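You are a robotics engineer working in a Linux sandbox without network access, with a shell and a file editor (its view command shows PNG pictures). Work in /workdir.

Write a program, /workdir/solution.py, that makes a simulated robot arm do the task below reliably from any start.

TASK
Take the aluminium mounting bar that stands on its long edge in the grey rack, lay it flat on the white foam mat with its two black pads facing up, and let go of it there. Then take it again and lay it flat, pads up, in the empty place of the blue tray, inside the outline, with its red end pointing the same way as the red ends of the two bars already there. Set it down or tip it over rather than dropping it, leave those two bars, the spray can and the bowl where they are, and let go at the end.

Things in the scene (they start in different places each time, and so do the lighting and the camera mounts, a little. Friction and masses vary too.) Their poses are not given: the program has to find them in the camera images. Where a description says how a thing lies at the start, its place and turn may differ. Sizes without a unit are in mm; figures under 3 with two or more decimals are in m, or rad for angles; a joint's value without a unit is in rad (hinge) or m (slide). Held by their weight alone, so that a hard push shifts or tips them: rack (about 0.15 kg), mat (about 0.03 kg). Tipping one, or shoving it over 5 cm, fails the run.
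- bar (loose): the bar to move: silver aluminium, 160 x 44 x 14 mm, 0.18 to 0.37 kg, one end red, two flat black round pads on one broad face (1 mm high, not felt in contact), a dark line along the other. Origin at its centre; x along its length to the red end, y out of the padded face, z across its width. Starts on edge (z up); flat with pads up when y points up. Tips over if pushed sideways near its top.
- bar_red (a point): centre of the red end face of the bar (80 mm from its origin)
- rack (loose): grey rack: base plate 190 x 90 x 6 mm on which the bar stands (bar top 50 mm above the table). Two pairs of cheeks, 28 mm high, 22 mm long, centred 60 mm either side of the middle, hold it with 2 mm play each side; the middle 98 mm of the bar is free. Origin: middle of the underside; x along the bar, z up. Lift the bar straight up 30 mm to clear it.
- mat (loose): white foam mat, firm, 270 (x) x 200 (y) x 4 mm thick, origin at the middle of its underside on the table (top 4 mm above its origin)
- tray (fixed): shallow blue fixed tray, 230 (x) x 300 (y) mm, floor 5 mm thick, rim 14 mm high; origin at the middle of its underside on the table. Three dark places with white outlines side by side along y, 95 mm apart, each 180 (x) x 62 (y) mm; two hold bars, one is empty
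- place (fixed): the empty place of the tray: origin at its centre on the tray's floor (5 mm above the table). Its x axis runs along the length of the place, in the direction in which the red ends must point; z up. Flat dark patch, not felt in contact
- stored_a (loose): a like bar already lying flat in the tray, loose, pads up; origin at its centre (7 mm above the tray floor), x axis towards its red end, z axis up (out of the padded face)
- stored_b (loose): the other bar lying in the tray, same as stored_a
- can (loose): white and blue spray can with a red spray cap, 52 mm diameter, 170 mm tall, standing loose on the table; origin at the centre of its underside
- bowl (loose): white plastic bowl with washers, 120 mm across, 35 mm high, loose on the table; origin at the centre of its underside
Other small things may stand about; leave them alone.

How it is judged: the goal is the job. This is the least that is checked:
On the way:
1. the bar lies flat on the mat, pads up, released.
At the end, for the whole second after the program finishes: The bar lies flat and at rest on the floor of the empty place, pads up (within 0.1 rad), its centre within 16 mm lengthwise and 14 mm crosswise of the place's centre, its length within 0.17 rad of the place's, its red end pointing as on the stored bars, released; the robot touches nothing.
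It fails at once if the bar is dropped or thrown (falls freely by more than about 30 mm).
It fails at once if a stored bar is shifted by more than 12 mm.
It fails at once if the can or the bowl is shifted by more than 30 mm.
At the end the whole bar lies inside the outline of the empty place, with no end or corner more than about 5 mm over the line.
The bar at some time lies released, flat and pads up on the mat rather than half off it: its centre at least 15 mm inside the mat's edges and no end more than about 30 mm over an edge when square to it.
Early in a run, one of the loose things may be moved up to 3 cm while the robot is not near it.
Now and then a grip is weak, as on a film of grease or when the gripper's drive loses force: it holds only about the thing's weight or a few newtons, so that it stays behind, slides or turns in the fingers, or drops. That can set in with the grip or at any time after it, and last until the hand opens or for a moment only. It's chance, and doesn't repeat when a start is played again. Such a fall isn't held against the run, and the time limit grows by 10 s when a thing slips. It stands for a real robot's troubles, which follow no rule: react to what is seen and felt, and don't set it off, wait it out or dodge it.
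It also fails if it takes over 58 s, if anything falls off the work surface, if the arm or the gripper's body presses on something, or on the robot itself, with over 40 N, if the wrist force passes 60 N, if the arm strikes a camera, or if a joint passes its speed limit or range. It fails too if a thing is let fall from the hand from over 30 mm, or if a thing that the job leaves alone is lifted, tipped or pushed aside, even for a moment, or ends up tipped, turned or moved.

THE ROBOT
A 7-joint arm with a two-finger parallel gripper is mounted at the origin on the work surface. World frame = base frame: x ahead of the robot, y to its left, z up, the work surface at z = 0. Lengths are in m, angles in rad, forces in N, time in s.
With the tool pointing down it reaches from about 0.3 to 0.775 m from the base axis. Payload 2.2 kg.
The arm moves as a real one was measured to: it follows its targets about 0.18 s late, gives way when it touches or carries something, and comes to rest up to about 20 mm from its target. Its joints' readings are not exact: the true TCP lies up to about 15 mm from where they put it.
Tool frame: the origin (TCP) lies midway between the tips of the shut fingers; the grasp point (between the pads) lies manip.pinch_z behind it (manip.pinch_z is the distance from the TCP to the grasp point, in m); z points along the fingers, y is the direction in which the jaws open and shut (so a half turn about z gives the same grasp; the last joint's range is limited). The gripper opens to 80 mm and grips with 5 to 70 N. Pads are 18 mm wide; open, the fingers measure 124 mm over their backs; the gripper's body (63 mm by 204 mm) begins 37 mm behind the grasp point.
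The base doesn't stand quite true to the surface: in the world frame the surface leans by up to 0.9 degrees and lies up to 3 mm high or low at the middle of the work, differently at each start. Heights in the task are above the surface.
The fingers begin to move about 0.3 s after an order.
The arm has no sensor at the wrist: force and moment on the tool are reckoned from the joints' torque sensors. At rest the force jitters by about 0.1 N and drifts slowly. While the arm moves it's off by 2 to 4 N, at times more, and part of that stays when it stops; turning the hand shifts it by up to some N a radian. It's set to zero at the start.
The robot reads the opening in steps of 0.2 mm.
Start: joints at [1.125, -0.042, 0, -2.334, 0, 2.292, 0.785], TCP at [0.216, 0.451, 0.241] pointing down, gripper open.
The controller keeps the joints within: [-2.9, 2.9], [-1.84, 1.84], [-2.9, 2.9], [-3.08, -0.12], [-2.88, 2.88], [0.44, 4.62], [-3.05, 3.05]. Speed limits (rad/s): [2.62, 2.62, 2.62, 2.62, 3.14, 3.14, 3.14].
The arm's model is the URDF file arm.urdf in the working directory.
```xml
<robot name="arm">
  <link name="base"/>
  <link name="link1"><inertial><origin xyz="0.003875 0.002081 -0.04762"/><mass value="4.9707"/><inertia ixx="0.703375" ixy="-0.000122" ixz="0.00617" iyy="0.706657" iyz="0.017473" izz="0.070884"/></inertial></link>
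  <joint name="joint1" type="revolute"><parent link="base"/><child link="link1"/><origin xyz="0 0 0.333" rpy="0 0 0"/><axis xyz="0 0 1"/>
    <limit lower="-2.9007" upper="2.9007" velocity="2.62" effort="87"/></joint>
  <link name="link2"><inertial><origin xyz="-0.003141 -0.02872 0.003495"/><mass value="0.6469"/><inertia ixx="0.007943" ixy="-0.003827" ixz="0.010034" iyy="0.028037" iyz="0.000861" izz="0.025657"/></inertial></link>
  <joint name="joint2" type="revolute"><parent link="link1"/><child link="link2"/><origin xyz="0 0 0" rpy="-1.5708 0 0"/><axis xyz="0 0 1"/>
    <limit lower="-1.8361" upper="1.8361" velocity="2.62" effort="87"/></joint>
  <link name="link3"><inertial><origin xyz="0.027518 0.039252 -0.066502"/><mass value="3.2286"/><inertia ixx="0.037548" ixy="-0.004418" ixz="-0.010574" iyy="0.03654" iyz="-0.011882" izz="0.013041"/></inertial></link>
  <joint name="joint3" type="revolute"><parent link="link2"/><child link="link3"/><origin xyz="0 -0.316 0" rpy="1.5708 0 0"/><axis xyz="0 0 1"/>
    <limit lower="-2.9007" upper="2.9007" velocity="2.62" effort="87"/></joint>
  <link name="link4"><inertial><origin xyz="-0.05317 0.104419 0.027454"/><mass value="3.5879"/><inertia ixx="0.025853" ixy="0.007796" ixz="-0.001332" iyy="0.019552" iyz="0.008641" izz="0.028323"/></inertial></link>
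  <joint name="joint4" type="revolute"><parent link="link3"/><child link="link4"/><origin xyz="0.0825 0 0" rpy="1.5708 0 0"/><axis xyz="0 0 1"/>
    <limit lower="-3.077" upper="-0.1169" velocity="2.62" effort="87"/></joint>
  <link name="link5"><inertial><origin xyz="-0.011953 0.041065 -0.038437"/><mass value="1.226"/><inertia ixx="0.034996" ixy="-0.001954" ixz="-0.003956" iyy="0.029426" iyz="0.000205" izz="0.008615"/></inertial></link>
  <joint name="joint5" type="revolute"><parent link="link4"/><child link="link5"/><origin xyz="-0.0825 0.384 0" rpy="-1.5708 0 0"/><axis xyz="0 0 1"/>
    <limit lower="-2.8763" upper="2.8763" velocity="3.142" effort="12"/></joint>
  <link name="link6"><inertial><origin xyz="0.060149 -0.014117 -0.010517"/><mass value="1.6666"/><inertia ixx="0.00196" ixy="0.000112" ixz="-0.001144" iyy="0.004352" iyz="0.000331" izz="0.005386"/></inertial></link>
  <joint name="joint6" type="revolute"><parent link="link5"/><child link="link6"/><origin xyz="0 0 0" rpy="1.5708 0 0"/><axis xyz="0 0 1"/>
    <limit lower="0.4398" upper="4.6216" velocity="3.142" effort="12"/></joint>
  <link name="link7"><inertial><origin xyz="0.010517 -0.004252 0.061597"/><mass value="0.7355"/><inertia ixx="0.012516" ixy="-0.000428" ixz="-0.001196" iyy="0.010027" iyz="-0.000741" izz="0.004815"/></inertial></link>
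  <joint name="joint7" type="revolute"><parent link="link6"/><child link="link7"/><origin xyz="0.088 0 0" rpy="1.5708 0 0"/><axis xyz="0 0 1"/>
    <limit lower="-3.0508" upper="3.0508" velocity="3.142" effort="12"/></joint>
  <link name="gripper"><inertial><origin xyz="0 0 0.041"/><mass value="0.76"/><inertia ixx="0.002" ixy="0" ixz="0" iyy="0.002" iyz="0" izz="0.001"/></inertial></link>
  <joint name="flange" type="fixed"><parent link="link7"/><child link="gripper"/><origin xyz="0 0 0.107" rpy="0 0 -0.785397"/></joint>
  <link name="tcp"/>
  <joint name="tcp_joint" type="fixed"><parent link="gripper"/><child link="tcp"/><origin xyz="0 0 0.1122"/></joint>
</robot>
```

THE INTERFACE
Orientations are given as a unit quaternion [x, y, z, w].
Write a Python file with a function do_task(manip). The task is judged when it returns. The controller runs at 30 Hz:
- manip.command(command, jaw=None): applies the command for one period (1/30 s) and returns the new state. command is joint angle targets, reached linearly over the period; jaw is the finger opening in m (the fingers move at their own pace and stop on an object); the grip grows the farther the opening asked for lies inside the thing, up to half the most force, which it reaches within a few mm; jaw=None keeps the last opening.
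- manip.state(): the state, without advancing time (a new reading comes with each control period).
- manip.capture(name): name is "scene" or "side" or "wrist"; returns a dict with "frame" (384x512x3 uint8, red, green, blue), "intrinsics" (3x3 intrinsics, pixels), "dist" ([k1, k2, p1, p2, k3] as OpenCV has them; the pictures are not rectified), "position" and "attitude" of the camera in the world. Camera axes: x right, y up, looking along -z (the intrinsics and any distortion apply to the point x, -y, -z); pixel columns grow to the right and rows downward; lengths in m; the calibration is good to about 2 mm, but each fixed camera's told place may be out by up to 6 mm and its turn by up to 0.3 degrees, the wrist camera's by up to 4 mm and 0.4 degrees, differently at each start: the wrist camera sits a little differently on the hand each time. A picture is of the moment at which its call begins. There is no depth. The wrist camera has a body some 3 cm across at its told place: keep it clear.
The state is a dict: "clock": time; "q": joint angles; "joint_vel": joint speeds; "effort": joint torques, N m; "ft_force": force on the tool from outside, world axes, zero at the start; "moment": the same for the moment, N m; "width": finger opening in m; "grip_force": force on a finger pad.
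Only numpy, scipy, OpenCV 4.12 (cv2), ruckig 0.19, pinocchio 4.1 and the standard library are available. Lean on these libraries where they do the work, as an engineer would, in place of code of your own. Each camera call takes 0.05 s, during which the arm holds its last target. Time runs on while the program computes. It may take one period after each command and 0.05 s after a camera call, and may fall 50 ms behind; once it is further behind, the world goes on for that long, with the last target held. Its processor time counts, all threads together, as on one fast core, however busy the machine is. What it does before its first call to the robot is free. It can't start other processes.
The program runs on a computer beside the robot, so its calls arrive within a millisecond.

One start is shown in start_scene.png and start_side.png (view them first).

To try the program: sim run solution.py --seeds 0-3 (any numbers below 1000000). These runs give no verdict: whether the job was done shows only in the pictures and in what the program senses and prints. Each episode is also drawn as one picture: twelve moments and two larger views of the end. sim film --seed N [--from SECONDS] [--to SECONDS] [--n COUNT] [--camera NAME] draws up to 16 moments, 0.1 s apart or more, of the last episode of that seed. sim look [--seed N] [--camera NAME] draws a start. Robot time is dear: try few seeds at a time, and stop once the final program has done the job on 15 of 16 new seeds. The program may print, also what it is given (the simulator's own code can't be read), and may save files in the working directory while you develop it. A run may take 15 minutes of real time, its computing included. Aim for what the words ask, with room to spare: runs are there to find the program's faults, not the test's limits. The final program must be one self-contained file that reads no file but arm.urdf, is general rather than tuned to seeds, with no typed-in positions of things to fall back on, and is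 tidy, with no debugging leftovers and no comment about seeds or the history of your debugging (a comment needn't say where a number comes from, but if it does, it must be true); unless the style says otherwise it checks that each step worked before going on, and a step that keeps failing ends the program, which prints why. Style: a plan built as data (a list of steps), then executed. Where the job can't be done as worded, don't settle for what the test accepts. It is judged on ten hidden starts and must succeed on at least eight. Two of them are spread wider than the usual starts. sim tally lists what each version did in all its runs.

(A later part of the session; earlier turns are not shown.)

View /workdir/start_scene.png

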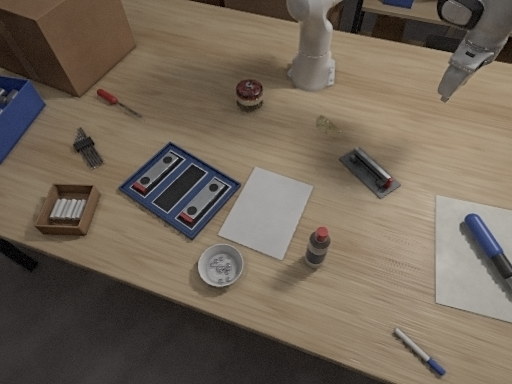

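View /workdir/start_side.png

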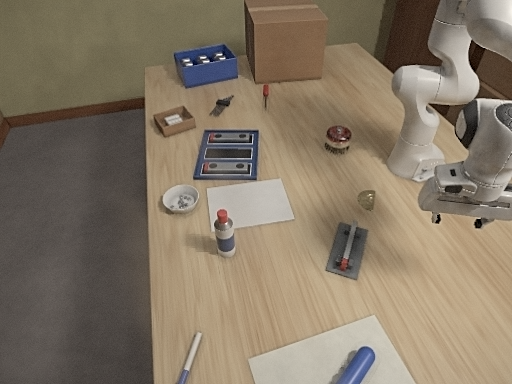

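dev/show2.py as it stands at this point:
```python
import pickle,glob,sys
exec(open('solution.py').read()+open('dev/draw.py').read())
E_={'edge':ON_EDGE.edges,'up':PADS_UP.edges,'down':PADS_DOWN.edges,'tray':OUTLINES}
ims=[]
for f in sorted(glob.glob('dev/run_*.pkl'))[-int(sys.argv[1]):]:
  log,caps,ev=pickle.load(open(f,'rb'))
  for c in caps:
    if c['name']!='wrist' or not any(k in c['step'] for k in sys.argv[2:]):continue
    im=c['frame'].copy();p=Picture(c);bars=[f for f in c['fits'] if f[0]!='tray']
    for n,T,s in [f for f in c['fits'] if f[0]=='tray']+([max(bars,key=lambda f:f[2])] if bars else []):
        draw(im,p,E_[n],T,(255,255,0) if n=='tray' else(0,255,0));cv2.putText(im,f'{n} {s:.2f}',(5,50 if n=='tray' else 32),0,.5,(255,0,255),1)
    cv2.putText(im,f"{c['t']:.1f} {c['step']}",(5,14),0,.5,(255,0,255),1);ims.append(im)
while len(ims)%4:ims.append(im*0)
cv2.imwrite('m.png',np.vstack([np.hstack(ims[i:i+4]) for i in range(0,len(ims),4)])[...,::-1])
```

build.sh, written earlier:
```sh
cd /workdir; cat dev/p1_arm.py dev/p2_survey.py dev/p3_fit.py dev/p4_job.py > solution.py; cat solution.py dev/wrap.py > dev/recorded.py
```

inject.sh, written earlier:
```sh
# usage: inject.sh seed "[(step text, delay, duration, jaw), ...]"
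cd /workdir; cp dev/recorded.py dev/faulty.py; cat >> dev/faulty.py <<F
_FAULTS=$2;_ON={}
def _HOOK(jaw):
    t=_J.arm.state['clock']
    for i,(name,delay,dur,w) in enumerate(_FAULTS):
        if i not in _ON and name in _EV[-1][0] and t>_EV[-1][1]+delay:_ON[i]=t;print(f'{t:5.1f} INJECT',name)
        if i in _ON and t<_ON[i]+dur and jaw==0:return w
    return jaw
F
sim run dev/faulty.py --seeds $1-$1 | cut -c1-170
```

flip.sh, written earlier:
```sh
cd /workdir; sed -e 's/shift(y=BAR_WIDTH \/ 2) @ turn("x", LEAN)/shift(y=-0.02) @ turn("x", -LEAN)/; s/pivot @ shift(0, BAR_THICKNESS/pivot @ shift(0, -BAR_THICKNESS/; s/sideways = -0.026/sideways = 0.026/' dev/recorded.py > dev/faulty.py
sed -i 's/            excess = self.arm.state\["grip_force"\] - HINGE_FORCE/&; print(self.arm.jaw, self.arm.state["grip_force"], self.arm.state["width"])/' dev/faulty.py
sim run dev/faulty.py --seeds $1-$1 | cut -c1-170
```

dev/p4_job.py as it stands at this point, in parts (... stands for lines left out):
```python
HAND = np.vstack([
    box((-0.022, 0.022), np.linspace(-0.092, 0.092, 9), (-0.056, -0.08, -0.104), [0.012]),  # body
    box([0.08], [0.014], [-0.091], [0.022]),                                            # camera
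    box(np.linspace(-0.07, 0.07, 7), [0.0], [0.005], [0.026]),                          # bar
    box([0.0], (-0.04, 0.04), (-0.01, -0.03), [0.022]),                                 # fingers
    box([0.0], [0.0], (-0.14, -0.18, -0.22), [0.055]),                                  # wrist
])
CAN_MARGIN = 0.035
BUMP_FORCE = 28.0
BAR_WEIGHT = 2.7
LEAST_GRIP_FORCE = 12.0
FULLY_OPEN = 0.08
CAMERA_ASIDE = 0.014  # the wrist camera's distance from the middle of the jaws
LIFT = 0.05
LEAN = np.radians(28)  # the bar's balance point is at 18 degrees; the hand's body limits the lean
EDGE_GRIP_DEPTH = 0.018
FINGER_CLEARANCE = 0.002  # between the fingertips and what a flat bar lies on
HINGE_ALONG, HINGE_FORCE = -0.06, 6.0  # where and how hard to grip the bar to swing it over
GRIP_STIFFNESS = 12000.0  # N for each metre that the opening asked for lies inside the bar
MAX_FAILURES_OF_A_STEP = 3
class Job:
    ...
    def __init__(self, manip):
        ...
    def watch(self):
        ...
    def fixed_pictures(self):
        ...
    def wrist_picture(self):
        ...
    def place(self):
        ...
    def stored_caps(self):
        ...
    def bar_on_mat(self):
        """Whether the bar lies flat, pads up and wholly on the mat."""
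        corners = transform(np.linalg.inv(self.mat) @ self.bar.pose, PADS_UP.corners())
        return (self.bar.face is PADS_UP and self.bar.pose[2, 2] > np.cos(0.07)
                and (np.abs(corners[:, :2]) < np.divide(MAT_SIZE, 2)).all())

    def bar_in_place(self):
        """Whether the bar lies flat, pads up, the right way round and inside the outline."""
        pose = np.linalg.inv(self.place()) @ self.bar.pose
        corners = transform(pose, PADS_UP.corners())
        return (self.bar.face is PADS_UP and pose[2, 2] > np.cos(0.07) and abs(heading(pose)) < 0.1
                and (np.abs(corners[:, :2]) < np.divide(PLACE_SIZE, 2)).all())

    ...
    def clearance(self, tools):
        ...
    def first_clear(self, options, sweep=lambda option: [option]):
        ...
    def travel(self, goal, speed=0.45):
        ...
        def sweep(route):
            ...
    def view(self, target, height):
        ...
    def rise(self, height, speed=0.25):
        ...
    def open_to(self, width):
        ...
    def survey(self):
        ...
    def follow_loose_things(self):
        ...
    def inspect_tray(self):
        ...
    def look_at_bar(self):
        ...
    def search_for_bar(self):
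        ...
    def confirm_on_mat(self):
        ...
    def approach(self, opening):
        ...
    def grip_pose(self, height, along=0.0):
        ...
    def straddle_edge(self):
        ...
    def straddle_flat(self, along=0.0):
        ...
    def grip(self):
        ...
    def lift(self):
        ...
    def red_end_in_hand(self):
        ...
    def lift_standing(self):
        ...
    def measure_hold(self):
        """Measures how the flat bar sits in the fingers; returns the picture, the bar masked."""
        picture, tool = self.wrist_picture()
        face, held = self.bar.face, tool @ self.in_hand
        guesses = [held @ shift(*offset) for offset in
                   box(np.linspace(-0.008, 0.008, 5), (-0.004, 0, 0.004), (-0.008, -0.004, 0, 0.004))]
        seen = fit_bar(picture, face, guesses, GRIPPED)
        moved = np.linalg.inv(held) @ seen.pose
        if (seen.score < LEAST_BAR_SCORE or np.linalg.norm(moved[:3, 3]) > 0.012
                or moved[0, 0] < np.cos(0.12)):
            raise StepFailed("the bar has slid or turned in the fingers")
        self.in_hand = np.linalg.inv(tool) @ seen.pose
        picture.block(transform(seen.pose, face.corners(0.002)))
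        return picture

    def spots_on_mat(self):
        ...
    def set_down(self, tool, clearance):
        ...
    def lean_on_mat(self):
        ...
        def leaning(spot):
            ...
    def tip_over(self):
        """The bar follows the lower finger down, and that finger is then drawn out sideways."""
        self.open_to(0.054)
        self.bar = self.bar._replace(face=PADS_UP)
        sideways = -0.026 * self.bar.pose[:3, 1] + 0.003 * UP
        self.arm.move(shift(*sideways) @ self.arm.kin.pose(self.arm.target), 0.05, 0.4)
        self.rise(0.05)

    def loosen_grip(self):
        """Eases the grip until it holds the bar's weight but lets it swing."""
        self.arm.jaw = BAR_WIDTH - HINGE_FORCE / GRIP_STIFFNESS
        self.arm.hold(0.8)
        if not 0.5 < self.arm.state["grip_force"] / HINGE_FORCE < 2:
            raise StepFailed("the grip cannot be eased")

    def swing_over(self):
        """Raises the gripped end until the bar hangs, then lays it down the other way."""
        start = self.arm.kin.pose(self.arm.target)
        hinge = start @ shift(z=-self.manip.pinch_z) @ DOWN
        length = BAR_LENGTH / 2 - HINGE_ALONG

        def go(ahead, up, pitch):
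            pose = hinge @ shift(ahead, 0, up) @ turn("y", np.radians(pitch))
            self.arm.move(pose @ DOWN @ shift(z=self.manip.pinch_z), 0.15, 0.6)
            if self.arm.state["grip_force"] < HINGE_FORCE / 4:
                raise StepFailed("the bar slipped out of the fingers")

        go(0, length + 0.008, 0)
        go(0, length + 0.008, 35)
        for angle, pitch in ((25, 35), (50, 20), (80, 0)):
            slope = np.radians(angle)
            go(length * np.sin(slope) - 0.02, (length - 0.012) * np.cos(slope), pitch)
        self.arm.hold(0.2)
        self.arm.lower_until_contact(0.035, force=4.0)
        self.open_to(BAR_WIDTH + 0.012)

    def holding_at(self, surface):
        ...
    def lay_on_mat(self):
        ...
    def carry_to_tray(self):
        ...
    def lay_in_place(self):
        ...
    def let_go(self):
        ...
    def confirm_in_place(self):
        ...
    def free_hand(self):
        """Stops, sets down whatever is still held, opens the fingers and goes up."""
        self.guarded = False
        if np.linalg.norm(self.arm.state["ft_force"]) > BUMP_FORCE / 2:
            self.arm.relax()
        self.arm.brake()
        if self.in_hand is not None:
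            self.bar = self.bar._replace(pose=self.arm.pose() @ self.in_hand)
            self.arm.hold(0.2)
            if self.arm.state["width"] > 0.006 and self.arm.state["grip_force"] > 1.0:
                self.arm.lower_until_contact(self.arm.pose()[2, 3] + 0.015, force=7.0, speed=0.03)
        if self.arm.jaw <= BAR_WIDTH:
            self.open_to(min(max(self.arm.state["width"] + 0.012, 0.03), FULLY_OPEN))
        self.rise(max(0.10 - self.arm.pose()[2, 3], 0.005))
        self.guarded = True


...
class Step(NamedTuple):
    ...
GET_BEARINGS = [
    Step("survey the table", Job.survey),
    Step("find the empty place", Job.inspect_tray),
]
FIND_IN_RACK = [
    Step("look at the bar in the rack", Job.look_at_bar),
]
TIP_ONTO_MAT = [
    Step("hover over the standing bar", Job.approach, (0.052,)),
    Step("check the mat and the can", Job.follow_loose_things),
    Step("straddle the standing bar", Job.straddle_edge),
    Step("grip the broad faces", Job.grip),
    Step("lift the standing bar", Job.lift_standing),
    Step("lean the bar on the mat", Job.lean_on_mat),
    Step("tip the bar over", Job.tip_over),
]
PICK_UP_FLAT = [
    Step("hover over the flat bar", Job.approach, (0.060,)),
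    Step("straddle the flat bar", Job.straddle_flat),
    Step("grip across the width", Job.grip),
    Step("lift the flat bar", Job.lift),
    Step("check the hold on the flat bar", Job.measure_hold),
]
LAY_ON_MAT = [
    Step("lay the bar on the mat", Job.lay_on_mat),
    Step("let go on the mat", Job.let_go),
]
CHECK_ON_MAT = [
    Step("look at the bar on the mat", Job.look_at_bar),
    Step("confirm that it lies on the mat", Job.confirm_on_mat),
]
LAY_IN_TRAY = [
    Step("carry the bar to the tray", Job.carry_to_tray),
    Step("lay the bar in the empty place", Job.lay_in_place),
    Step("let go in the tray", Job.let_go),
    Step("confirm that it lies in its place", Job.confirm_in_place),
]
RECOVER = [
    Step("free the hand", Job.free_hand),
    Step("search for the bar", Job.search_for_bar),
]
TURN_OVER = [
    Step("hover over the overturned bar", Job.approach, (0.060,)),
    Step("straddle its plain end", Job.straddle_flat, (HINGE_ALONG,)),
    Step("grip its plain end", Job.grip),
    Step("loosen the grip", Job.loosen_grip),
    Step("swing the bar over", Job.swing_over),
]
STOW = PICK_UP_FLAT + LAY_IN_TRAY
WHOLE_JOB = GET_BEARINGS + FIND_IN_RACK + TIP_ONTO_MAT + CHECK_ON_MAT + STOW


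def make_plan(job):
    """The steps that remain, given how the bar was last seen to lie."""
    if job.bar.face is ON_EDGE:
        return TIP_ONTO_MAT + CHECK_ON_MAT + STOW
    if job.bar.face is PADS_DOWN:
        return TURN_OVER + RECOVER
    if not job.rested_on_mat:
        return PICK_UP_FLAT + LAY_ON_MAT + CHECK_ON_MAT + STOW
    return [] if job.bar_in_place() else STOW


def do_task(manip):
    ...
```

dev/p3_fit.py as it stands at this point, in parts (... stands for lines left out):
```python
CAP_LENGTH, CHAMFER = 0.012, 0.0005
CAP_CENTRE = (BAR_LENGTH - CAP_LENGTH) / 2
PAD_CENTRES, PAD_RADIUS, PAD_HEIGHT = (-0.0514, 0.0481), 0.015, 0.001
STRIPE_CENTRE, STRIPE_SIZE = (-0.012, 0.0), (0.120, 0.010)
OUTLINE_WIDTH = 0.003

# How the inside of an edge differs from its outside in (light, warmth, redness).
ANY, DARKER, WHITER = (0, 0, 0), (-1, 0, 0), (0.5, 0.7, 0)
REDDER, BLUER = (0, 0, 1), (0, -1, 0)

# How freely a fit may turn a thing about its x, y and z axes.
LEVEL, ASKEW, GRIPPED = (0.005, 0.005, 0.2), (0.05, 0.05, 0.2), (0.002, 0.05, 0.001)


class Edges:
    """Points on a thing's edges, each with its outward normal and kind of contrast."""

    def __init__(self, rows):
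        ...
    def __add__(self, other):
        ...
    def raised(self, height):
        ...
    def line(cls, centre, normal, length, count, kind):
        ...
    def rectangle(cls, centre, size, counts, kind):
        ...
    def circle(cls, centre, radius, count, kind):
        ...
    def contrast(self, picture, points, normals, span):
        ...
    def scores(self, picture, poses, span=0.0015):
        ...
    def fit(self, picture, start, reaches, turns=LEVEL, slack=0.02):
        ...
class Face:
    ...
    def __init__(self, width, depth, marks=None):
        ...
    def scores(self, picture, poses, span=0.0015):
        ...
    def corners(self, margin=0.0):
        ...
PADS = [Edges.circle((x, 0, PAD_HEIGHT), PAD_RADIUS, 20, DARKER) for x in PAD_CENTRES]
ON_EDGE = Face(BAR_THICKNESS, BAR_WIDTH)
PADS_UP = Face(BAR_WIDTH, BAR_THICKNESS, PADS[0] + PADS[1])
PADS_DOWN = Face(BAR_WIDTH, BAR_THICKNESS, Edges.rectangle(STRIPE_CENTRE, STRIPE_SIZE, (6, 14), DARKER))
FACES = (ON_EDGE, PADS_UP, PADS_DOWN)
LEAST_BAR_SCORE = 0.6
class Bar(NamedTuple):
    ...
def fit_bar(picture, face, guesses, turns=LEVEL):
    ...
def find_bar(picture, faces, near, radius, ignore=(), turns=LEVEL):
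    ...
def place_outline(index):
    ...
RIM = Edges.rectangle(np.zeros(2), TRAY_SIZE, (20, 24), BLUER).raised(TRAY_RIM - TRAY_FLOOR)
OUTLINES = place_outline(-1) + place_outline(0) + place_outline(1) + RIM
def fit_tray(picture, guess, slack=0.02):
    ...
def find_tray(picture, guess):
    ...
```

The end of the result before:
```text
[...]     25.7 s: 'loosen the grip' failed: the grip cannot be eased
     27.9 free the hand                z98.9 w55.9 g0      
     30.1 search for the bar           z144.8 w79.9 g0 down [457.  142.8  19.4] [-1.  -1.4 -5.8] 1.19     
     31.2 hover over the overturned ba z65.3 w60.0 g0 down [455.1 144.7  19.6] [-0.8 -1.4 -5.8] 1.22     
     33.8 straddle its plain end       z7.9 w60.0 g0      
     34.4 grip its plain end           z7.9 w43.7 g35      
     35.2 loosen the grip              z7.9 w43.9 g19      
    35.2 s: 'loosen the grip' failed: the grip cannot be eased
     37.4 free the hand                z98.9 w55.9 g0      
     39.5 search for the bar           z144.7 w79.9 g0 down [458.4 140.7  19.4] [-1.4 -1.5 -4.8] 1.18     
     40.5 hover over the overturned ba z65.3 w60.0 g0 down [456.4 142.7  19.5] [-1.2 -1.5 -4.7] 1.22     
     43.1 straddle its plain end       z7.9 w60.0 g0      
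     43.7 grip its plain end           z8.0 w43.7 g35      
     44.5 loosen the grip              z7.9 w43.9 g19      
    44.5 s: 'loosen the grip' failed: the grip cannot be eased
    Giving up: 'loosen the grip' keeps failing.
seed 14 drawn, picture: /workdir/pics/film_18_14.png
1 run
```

```bash
cd /workdir; python3 - <<'E'
s=open('dev/p4_job.py').read()
s=s.replace("loosen_grip","grip_lightly").replace('"""Eases the grip until it holds the bar\'s weight but lets it swing."""','"""A grip that holds the bar\'s weight but lets it swing."""')
s=s.replace("self.arm.hold(0.8)","self.arm.hold(1.0)").replace("the grip cannot be eased","the light grip did not take")
s=s.replace('''    Step("grip its plain end", Job.grip),
    Step("loosen the grip",''','''    Step("grip its plain end lightly",''')
s=s.replace('''        self.arm.lower_until_contact(0.035, force=4.0)
        self.open_to(BAR_WIDTH + 0.012)
''','''        self.arm.lower_until_contact(0.035, force=4.0)
''')
s=s.replace('''        if self.in_hand is not None:
            self.bar = self.bar._replace(pose=self.arm.pose() @ self.in_hand)
            self.arm.hold(0.2)
            if self.arm.state["width"] > 0.006 and self.arm.state["grip_force"] > 1.0:
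                self.arm.lower_until_contact(self.arm.pose()[2, 3] + 0.015, force=7.0, speed=0.03)
''','''        if self.in_hand is not None:
            self.bar = self.bar._replace(pose=self.arm.pose() @ self.in_hand)
            self.arm.hold(0.2)
            if self.arm.state["width"] > 0.006:
                self.arm.lower_until_contact(self.arm.pose()[2, 3] + 0.015, force=7.0, speed=0.03)
''')
open('dev/p4_job.py','w').write(s)
E
sh dev/build.sh; sh dev/flip.sh 14 | tail -n +14; sim film --seed 14 --from 25 --to 33 --n 16 --camera side
```

View /workdir/pics/part_4_14.png

```text
     16.8 tip the bar over             z85.6 w54.0 g0      
     17.9 look at the bar on the mat   z142.6 w79.9 g0 up [450.4 147.8  18. ] [ 0.  0. -6.] 1.00     
    17.9 s: 'look at the bar on the mat' failed: the bar does not lie as expected
     18.5 free the hand                z148.4 w79.9 g0      
     20.8 search for the bar           z143.3 w79.9 g0 down [455.4 143.7  20.1] [-0.6 -1.8 -6.3] 1.21     
     21.8 hover over the overturned ba z65.9 w60.0 g0 down [453.3 145.6  19.8] [-0.5 -1.7 -6.2] 1.23     
     24.4 straddle its plain end       z7.8 w60.0 g0      
     25.4 grip its plain end lightly   z7.9 w43.9 g18      
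    25.4 s: 'grip its plain end lightly' failed: the light grip did not take
     26.9 free the hand                z99.4 w55.9 g0      
     29.3 search for the bar           z145.0 w79.9 g0 down [457.  141.6  20.2] [-0.3 -1.6 -5.3] 1.20     
     30.4 hover over the overturned ba z66.1 w60.0 g0 down [454.6 143.5  19.6] [-0.3 -1.6 -5.1] 1.21     
     32.9 straddle its plain end       z7.9 w60.0 g0      
     33.9 grip its plain end lightly   z7.9 w43.9 g19      
    33.9 s: 'grip its plain end lightly' failed: the light grip did not take
     35.5 free the hand                z99.4 w55.9 g0      
     37.9 search for the bar           z145.2 w79.9 g0 down [458.5 139.3  20. ] [-0.6 -1.5 -4.2] 1.23     
     38.9 hover over the overturned ba z65.9 w60.0 g0 down [456.3 141.2  19.5] [-0.5 -1.5 -4.1] 1.21     
     41.4 straddle its plain end       z7.9 w60.0 g0      
     42.4 grip its plain end lightly   z8.0 w43.9 g19      
    42.4 s: 'grip its plain end lightly' failed: the light grip did not take
    Giving up: 'grip its plain end lightly' keeps failing.
seed 14 drawn, picture: /workdir/pics/film_19_14.png
1 run
picture: /workdir/pics/part_4_14.png
```

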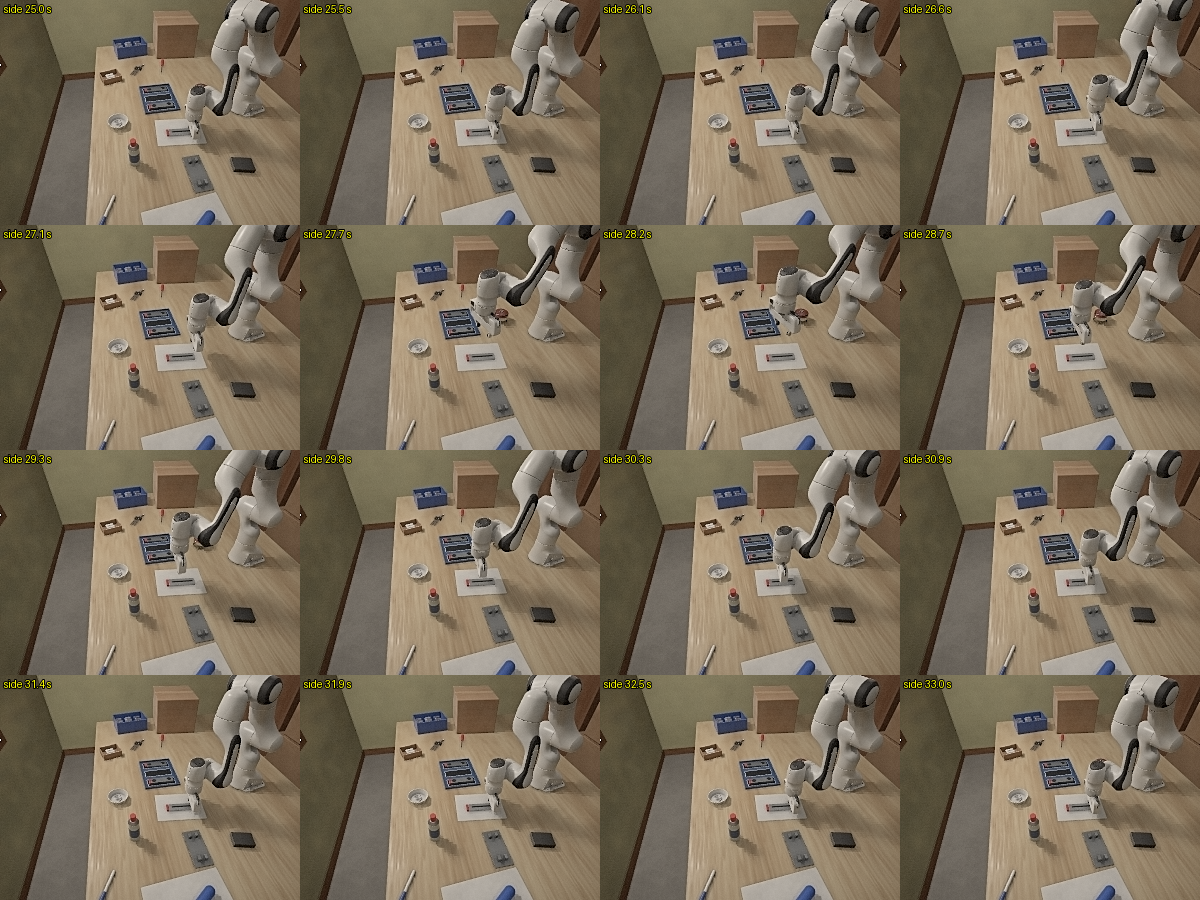

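```bash
cd /workdir; sed -i 's/12000.0/38000.0/' dev/p4_job.py; sh dev/build.sh; sh dev/flip.sh 14 | tail -n +18; sim film --seed 14 --from 25 --to 33 --n 16 --camera side
```

View /workdir/pics/part_5_14.png

```text
     20.7 search for the bar           z144.8 w79.9 g0 down [455.4 143.6  20.3] [-0.6 -1.8 -6.3] 1.18     
     21.7 hover over the overturned ba z66.2 w60.0 g0 down [453.1 145.5  19.7] [-0.5 -1.7 -6.2] 1.23     
     24.3 straddle its plain end       z7.8 w60.0 g0      
     25.3 grip its plain end lightly   z7.9 w44.2 g9      
     32.0 swing the bar over           z8.2 w43.9 g7      
     33.5 free the hand                z98.9 w55.9 g0      
     37.2 search for the bar           z142.7 w79.9 g0 up [451.1 144.9  18.8] [ -3.1   2.5 174.5] 1.22     
     38.2 hover over the flat bar      z64.2 w60.0 g0 up [449.4 145.5  19.6] [ -3.2   2.1 174.9] 1.23     
     40.5 straddle the flat bar        z8.8 w60.0 g0      
     41.1 grip across the width        z8.8 w43.7 g35      
     41.9 lift the flat bar            z59.6 w43.7 g35      
     42.0 check the hold on the flat b z58.7 w43.7 g35    held [ 0.6 -0.6 12.8] [0.  3.6 0. ] 1.02  
     44.3 carry the bar to the tray    z58.4 w43.7 g35      
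     46.2 lay the bar in the empty pla z13.2 w43.7 g35    held [ 1.  -1.  14.7] [-0.  5.  0.] 1.10 [ 507.6 -205.6   12. ] [-1.2 -1.2  0.6] 
     47.3 let go in the tray           z63.7 w55.9 g0      
     48.3 confirm that it lies in its  z131.0 w79.9 g0 up [ 509.6 -208.6   25.2] [-0.2 -0.2  0.2] 1.32 IN PLACE [ 1.7 -1.  13. ] [ 1.1  1.2 -0.3]    
    48.3 s: the bar lies in its place.
seed 14 drawn, picture: /workdir/pics/film_20_14.png
1 run
picture: /workdir/pics/part_5_14.png
```

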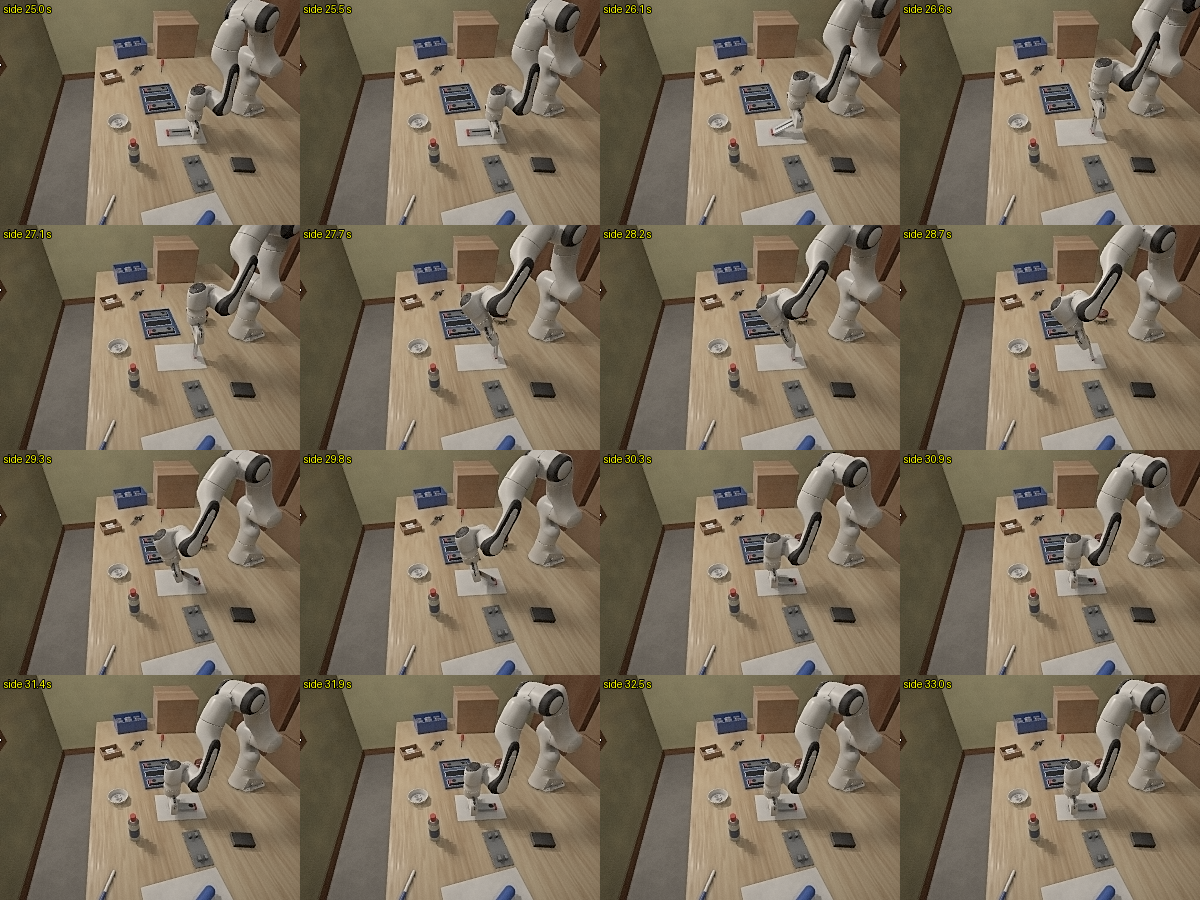

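```bash
cd /workdir; python3 - <<'E'
s=open('dev/p3_fit.py').read()
s=s.replace("(0.002, 0.05, 0.001)","(0.002, 0.004, 0.001)")
open('dev/p3_fit.py','w').write(s)
s=open('dev/p4_job.py').read()
s=s.replace('''        moved = np.linalg.inv(held) @ seen.pose
        if (seen.score < LEAST_BAR_SCORE or np.linalg.norm(moved[:3, 3]) > 0.012
                or moved[0, 0] < np.cos(0.12)):
''','''        if seen.score < LEAST_BAR_SCORE or np.linalg.norm((seen.pose - held)[:3, 3]) > 0.012:
''')
s=s.replace("np.cos(0.07)","np.cos(0.12)")
s=s.replace('''    Step("confirm that it lies in its place", Job.confirm_in_place),
]''',''']
CHECK_IN_TRAY = [
    Step("confirm that it lies in its place", Job.confirm_in_place),
]''').replace("STOW = PICK_UP_FLAT + LAY_IN_TRAY","STOW = PICK_UP_FLAT + LAY_IN_TRAY + CHECK_IN_TRAY").replace("return [] if","return CHECK_IN_TRAY if")
open('dev/p4_job.py','w').write(s)
E
sh dev/build.sh; sh dev/inject.sh 12 "[('lift the standing',0.05,0.5,0.01398),('lift the flat',0.0,1.5,0.04397)]" | tail -n +9; sh dev/inject.sh 13 "[('lift the standing',0.45,0.2,0.018),('carry the bar',1.0,0.2,0.048)]" | tail -n +9; python3 dev/show2.py 2 search "hold on" "lift" "its place"
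```

View /workdir/m.png

```text
      8.8 straddle the standing bar    z35.0 w52.1 g0      
      9.6 grip the broad faces         z34.6 w13.9 g35      
      9.7 INJECT lift the standing
     10.6 lift the standing bar        z87.0 w7.7 g0      
    10.6 s: 'lift the standing bar' failed: the bar slipped out of the fingers
     12.2 free the hand                z102.4 w30.0 g0      
     14.5 search for the bar           z175.9 w79.9 g0 edge [421.8 450.5  56.7] [-0.  -3.1 67.7] 1.00     
     15.6 hover over the standing bar  z102.7 w52.1 g0 edge [419.5 450.7  56.6] [-0.  -3.  67.6] 1.00     
     15.6 check the mat and the can    z102.7 w52.1 g0      [600. 110.   4.] [0. 0. 0.] [0.765 0.26 ]
     17.1 straddle the standing bar    z39.3 w52.1 g0      
     18.0 grip the broad faces         z39.1 w13.7 g35      
          held red 208.0 180.0 0.919
     18.8 lift the standing bar        z89.4 w13.7 g35      
     22.4 lean the bar on the mat      z38.4 w13.7 g35      
     24.7 tip the bar over             z92.2 w54.0 g0      
     26.0 look at the bar on the mat   z142.0 w79.9 g0 up [604.  128.4  23.6] [-0.  -0.4  0.3] 1.01     
     26.0 confirm that it lies on the  z142.0 w79.9 g0   ON MAT [ 4.  18.4 19.6] [-0.  -0.4  0.3]   
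     27.2 hover over the flat bar      z69.1 w60.0 g0 up [603.  130.   24.6] [-0.1 -1.   0.4] 1.11     
     29.6 straddle the flat bar        z13.5 w60.0 g0      
     30.3 grip across the width        z13.5 w43.7 g35      
     30.3 INJECT lift the flat
     30.6 lift the flat bar            z28.3 w37.7 g0      
    30.6 s: 'lift the flat bar' failed: the bar slipped out of the fingers
     33.8 free the hand                z99.1 w46.8 g0      
     36.2 search for the bar           z149.6 w79.9 g0 up [606.9 127.7  26.5] [-1.1 -2.5 -0.2] 1.26     
     37.2 hover over the flat bar      z72.6 w60.0 g0 up [605.3 129.4  25.8] [-1.3 -2.3 -0.1] 1.21     
     39.7 straddle the flat bar        z13.5 w60.0 g0      
     40.3 grip across the width        z13.5 w43.7 g35      
     41.0 lift the flat bar            z64.4 w43.7 g35      
     41.2 check the hold on the flat b z62.8 w43.7 g35    held [-0.9  0.6 13.5] [-0.   0.1 -0. ] 1.05  
     43.0 carry the bar to the tray    z61.2 w43.7 g35      
     45.0 lay the bar in the empty pla z16.3 w43.7 g35    held [-0.4  0.3 14.4] [-0.1  0.3 -0. ] 1.10 [ 533.5 -245.4   16. ] [-1.2 -1.3 -1.3] 
     46.2 let go in the tray           z67.0 w55.9 g0      
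     47.1 confirm that it lies in its  z135.1 w79.9 g0 up [ 534.7 -248.3   30.5] [-1.6 -1.4 -1.5] 1.32 IN PLACE [ 1.2 -1.3 14.5] [-0.1  0.  -0.1]    
    47.1 s: the bar lies in its place.
seed 12 drawn, picture: /workdir/pics/film_21_12.png
1 run
      8.9 straddle the standing bar    z39.9 w52.1 g0      
      9.7 grip the broad faces         z39.6 w13.9 g35      
     10.2 INJECT lift the standing
          held red 206.0 186.0 0.968
     10.5 lift the standing bar        z89.8 w14.9 g0      
     10.8 lean the bar on the mat      z90.8 w7.2 g0      
    10.8 s: 'lean the bar on the mat' failed: the bar slipped out of the fingers
     12.3 free the hand                z98.9 w30.0 g0      
     14.6 search for the bar           z182.5 w79.9 g0 edge [448.7 382.4  56.6] [-0.1 -0.7 60.4] 0.92     
     15.6 hover over the standing bar  z102.6 w52.1 g0 edge [445.9 383.4  58.1] [-0.1 -0.7 60.4] 0.99     
     15.6 check the mat and the can    z102.6 w52.1 g0      [655.4 144.7   4. ] [0. 0. 4.] [0.855 0.245]
     17.2 straddle the standing bar    z40.8 w52.1 g0      
     18.0 grip the broad faces         z40.5 w13.9 g34      
          held red 202.0 188.0 0.982
     18.8 lift the standing bar        z90.7 w13.9 g34      
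     22.5 lean the bar on the mat      z34.1 w13.9 g34      
     24.7 tip the bar over             z88.0 w54.0 g0      
     26.0 look at the bar on the mat   z142.9 w79.9 g0 up [658.5 158.3  23.5] [ 0.  -0.3  3.6] 1.25     
     26.0 confirm that it lies on the  z142.9 w79.9 g0   ON MAT [ 4.  13.3 19.5] [ 0.  -0.3 -0.4]   
     27.2 hover over the flat bar      z69.1 w60.0 g0 up [656.9 160.   24.7] [ 0.  -0.7  4. ] 1.19     
     29.8 straddle the flat bar        z13.4 w60.0 g0      
     30.4 grip across the width        z13.3 w43.7 g35      
     31.1 lift the flat bar            z64.0 w43.7 g35      
     31.3 check the hold on the flat b z62.8 w43.7 g35    held [ 0.1 -1.4 12.6] [-0.   0.2  0. ] 1.04  
     32.3 INJECT carry the bar
     32.9 carry the bar to the tray    z67.6 w38.6 g0      
    32.9 s: 'carry the bar to the tray' failed: the bar slipped out of the fingers
     34.6 free the hand                z101.8 w30.0 g0      
     37.2 search for the bar           z156.7 w79.9 g0 up [ 613.9 -194.2   33.8] [ 8.9 -1.9 -2.9] 1.20     
     38.3 hover over the flat bar      z79.4 w60.0 g0 up [ 613.2 -191.9   34.1] [ 9.1 -1.8 -2.8] 1.16     
     40.5 straddle the flat bar        z27.3 w60.0 g0      
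     42.0 grip across the width        z27.1 w0.5 g0      
    42.0 s: 'grip across the width' failed: the grip is too weak
     43.6 free the hand                z99.6 w30.0 g0      
     46.0 search for the bar           z149.9 w79.9 g0 up [ 613.5 -197.2   26.7] [ 0.6 -1.8 -2.8] 1.32     
     47.1 hover over the flat bar      z72.5 w60.0 g0 up [ 612.4 -194.9   26. ] [ 0.3 -1.5 -2.7] 1.32     
     48.8 straddle the flat bar        z25.3 w60.0 g3      
    48.8 s: 'straddle the flat bar' failed: the fingers landed on something
     49.8 free the hand                z99.4 w60.0 g0      
     52.2 search for the bar           z149.7 w79.9 g0 up [ 613.5 -197.1   26.6] [ 0.2 -1.6 -2.7] 1.32     
     53.3 hover over the flat bar      z72.2 w60.0 g0 up [ 612.5 -194.9   26. ] [-0.1 -1.5 -2.7] 1.32     
     55.0 straddle the flat bar        z25.3 w60.0 g3      
    55.0 s: 'straddle the flat bar' failed: the fingers landed on something
     56.0 free the hand                z99.3 w60.0 g0      
     58.0 search for the bar           z153.7 w79.9 g0 up [ 612.5 -194.9   26. ] [-0.1 -1.5 -2.7] 1.32     
    Traceback (most recent call last):
      File "/workdir/dev/faulty.py", line 1179, in do_task
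        try:_do(r)
            ~~~^^^
      File "/workdir/dev/faulty.py", line 1119, in do_task
        step.action(job, *step.arguments)
        ~~~~~~~~~~~^^^^^^^^^^^^^^^^^^^^^^
      File "/workdir/dev/faulty.py", line 1149, in g
        try: f(job,*a)
             ~^^^^^^^^
      File "/workdir/dev/faulty.py", line 837, in search_for_bar
        closer = find_bar(self.view(seen.pose, 0.125), FACES, seen.pose[:3, 3], 0.12,
                          ~~~~~~~~~^^^^^^^^^^^^^^^^^^
      File "/workdir/dev/faulty.py", line 779, in view
        self.travel(self.first_clear(above @ shift(ahead, CAMERA_ASIDE, height + extra) @ DOWN
        ~~~~~~~~~~~^^^^^^^^^^^^^^^^^^^^^^^^^^^^^^^^^^^^^^^^^^^^^^^^^^^^^^^^^^^^^^^^^^^^^^^^^^^
      File "/workdir/dev/faulty.py", line 773, in travel
        self.arm.move(tool, speed)
        ~~~~~~~~~~~~~^^^^^^^^^^^^^
      File "/workdir/dev/faulty.py", line 227, in move
        self.step(*sample)
        ~~~~~~~~~^^^^^^^^^
      File "/workdir/dev/faulty.py", line 187, in step
        self.state = self.manip.command(command, self.jaw)
                     ~~~~~~~~~~~~~~~~~~^^^^^^^^^^^^^^^^^^^
      File "/workdir/dev/faulty.py", line 1143, in command
        r=s.m.command(c,jaw);_LOG.append((r,(_J.arm.recent[0]+_J.arm.recent[1])/2));return r
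    Over: ended
seed 13 drawn, picture: /workdir/pics/film_22_13.png
1 run
```

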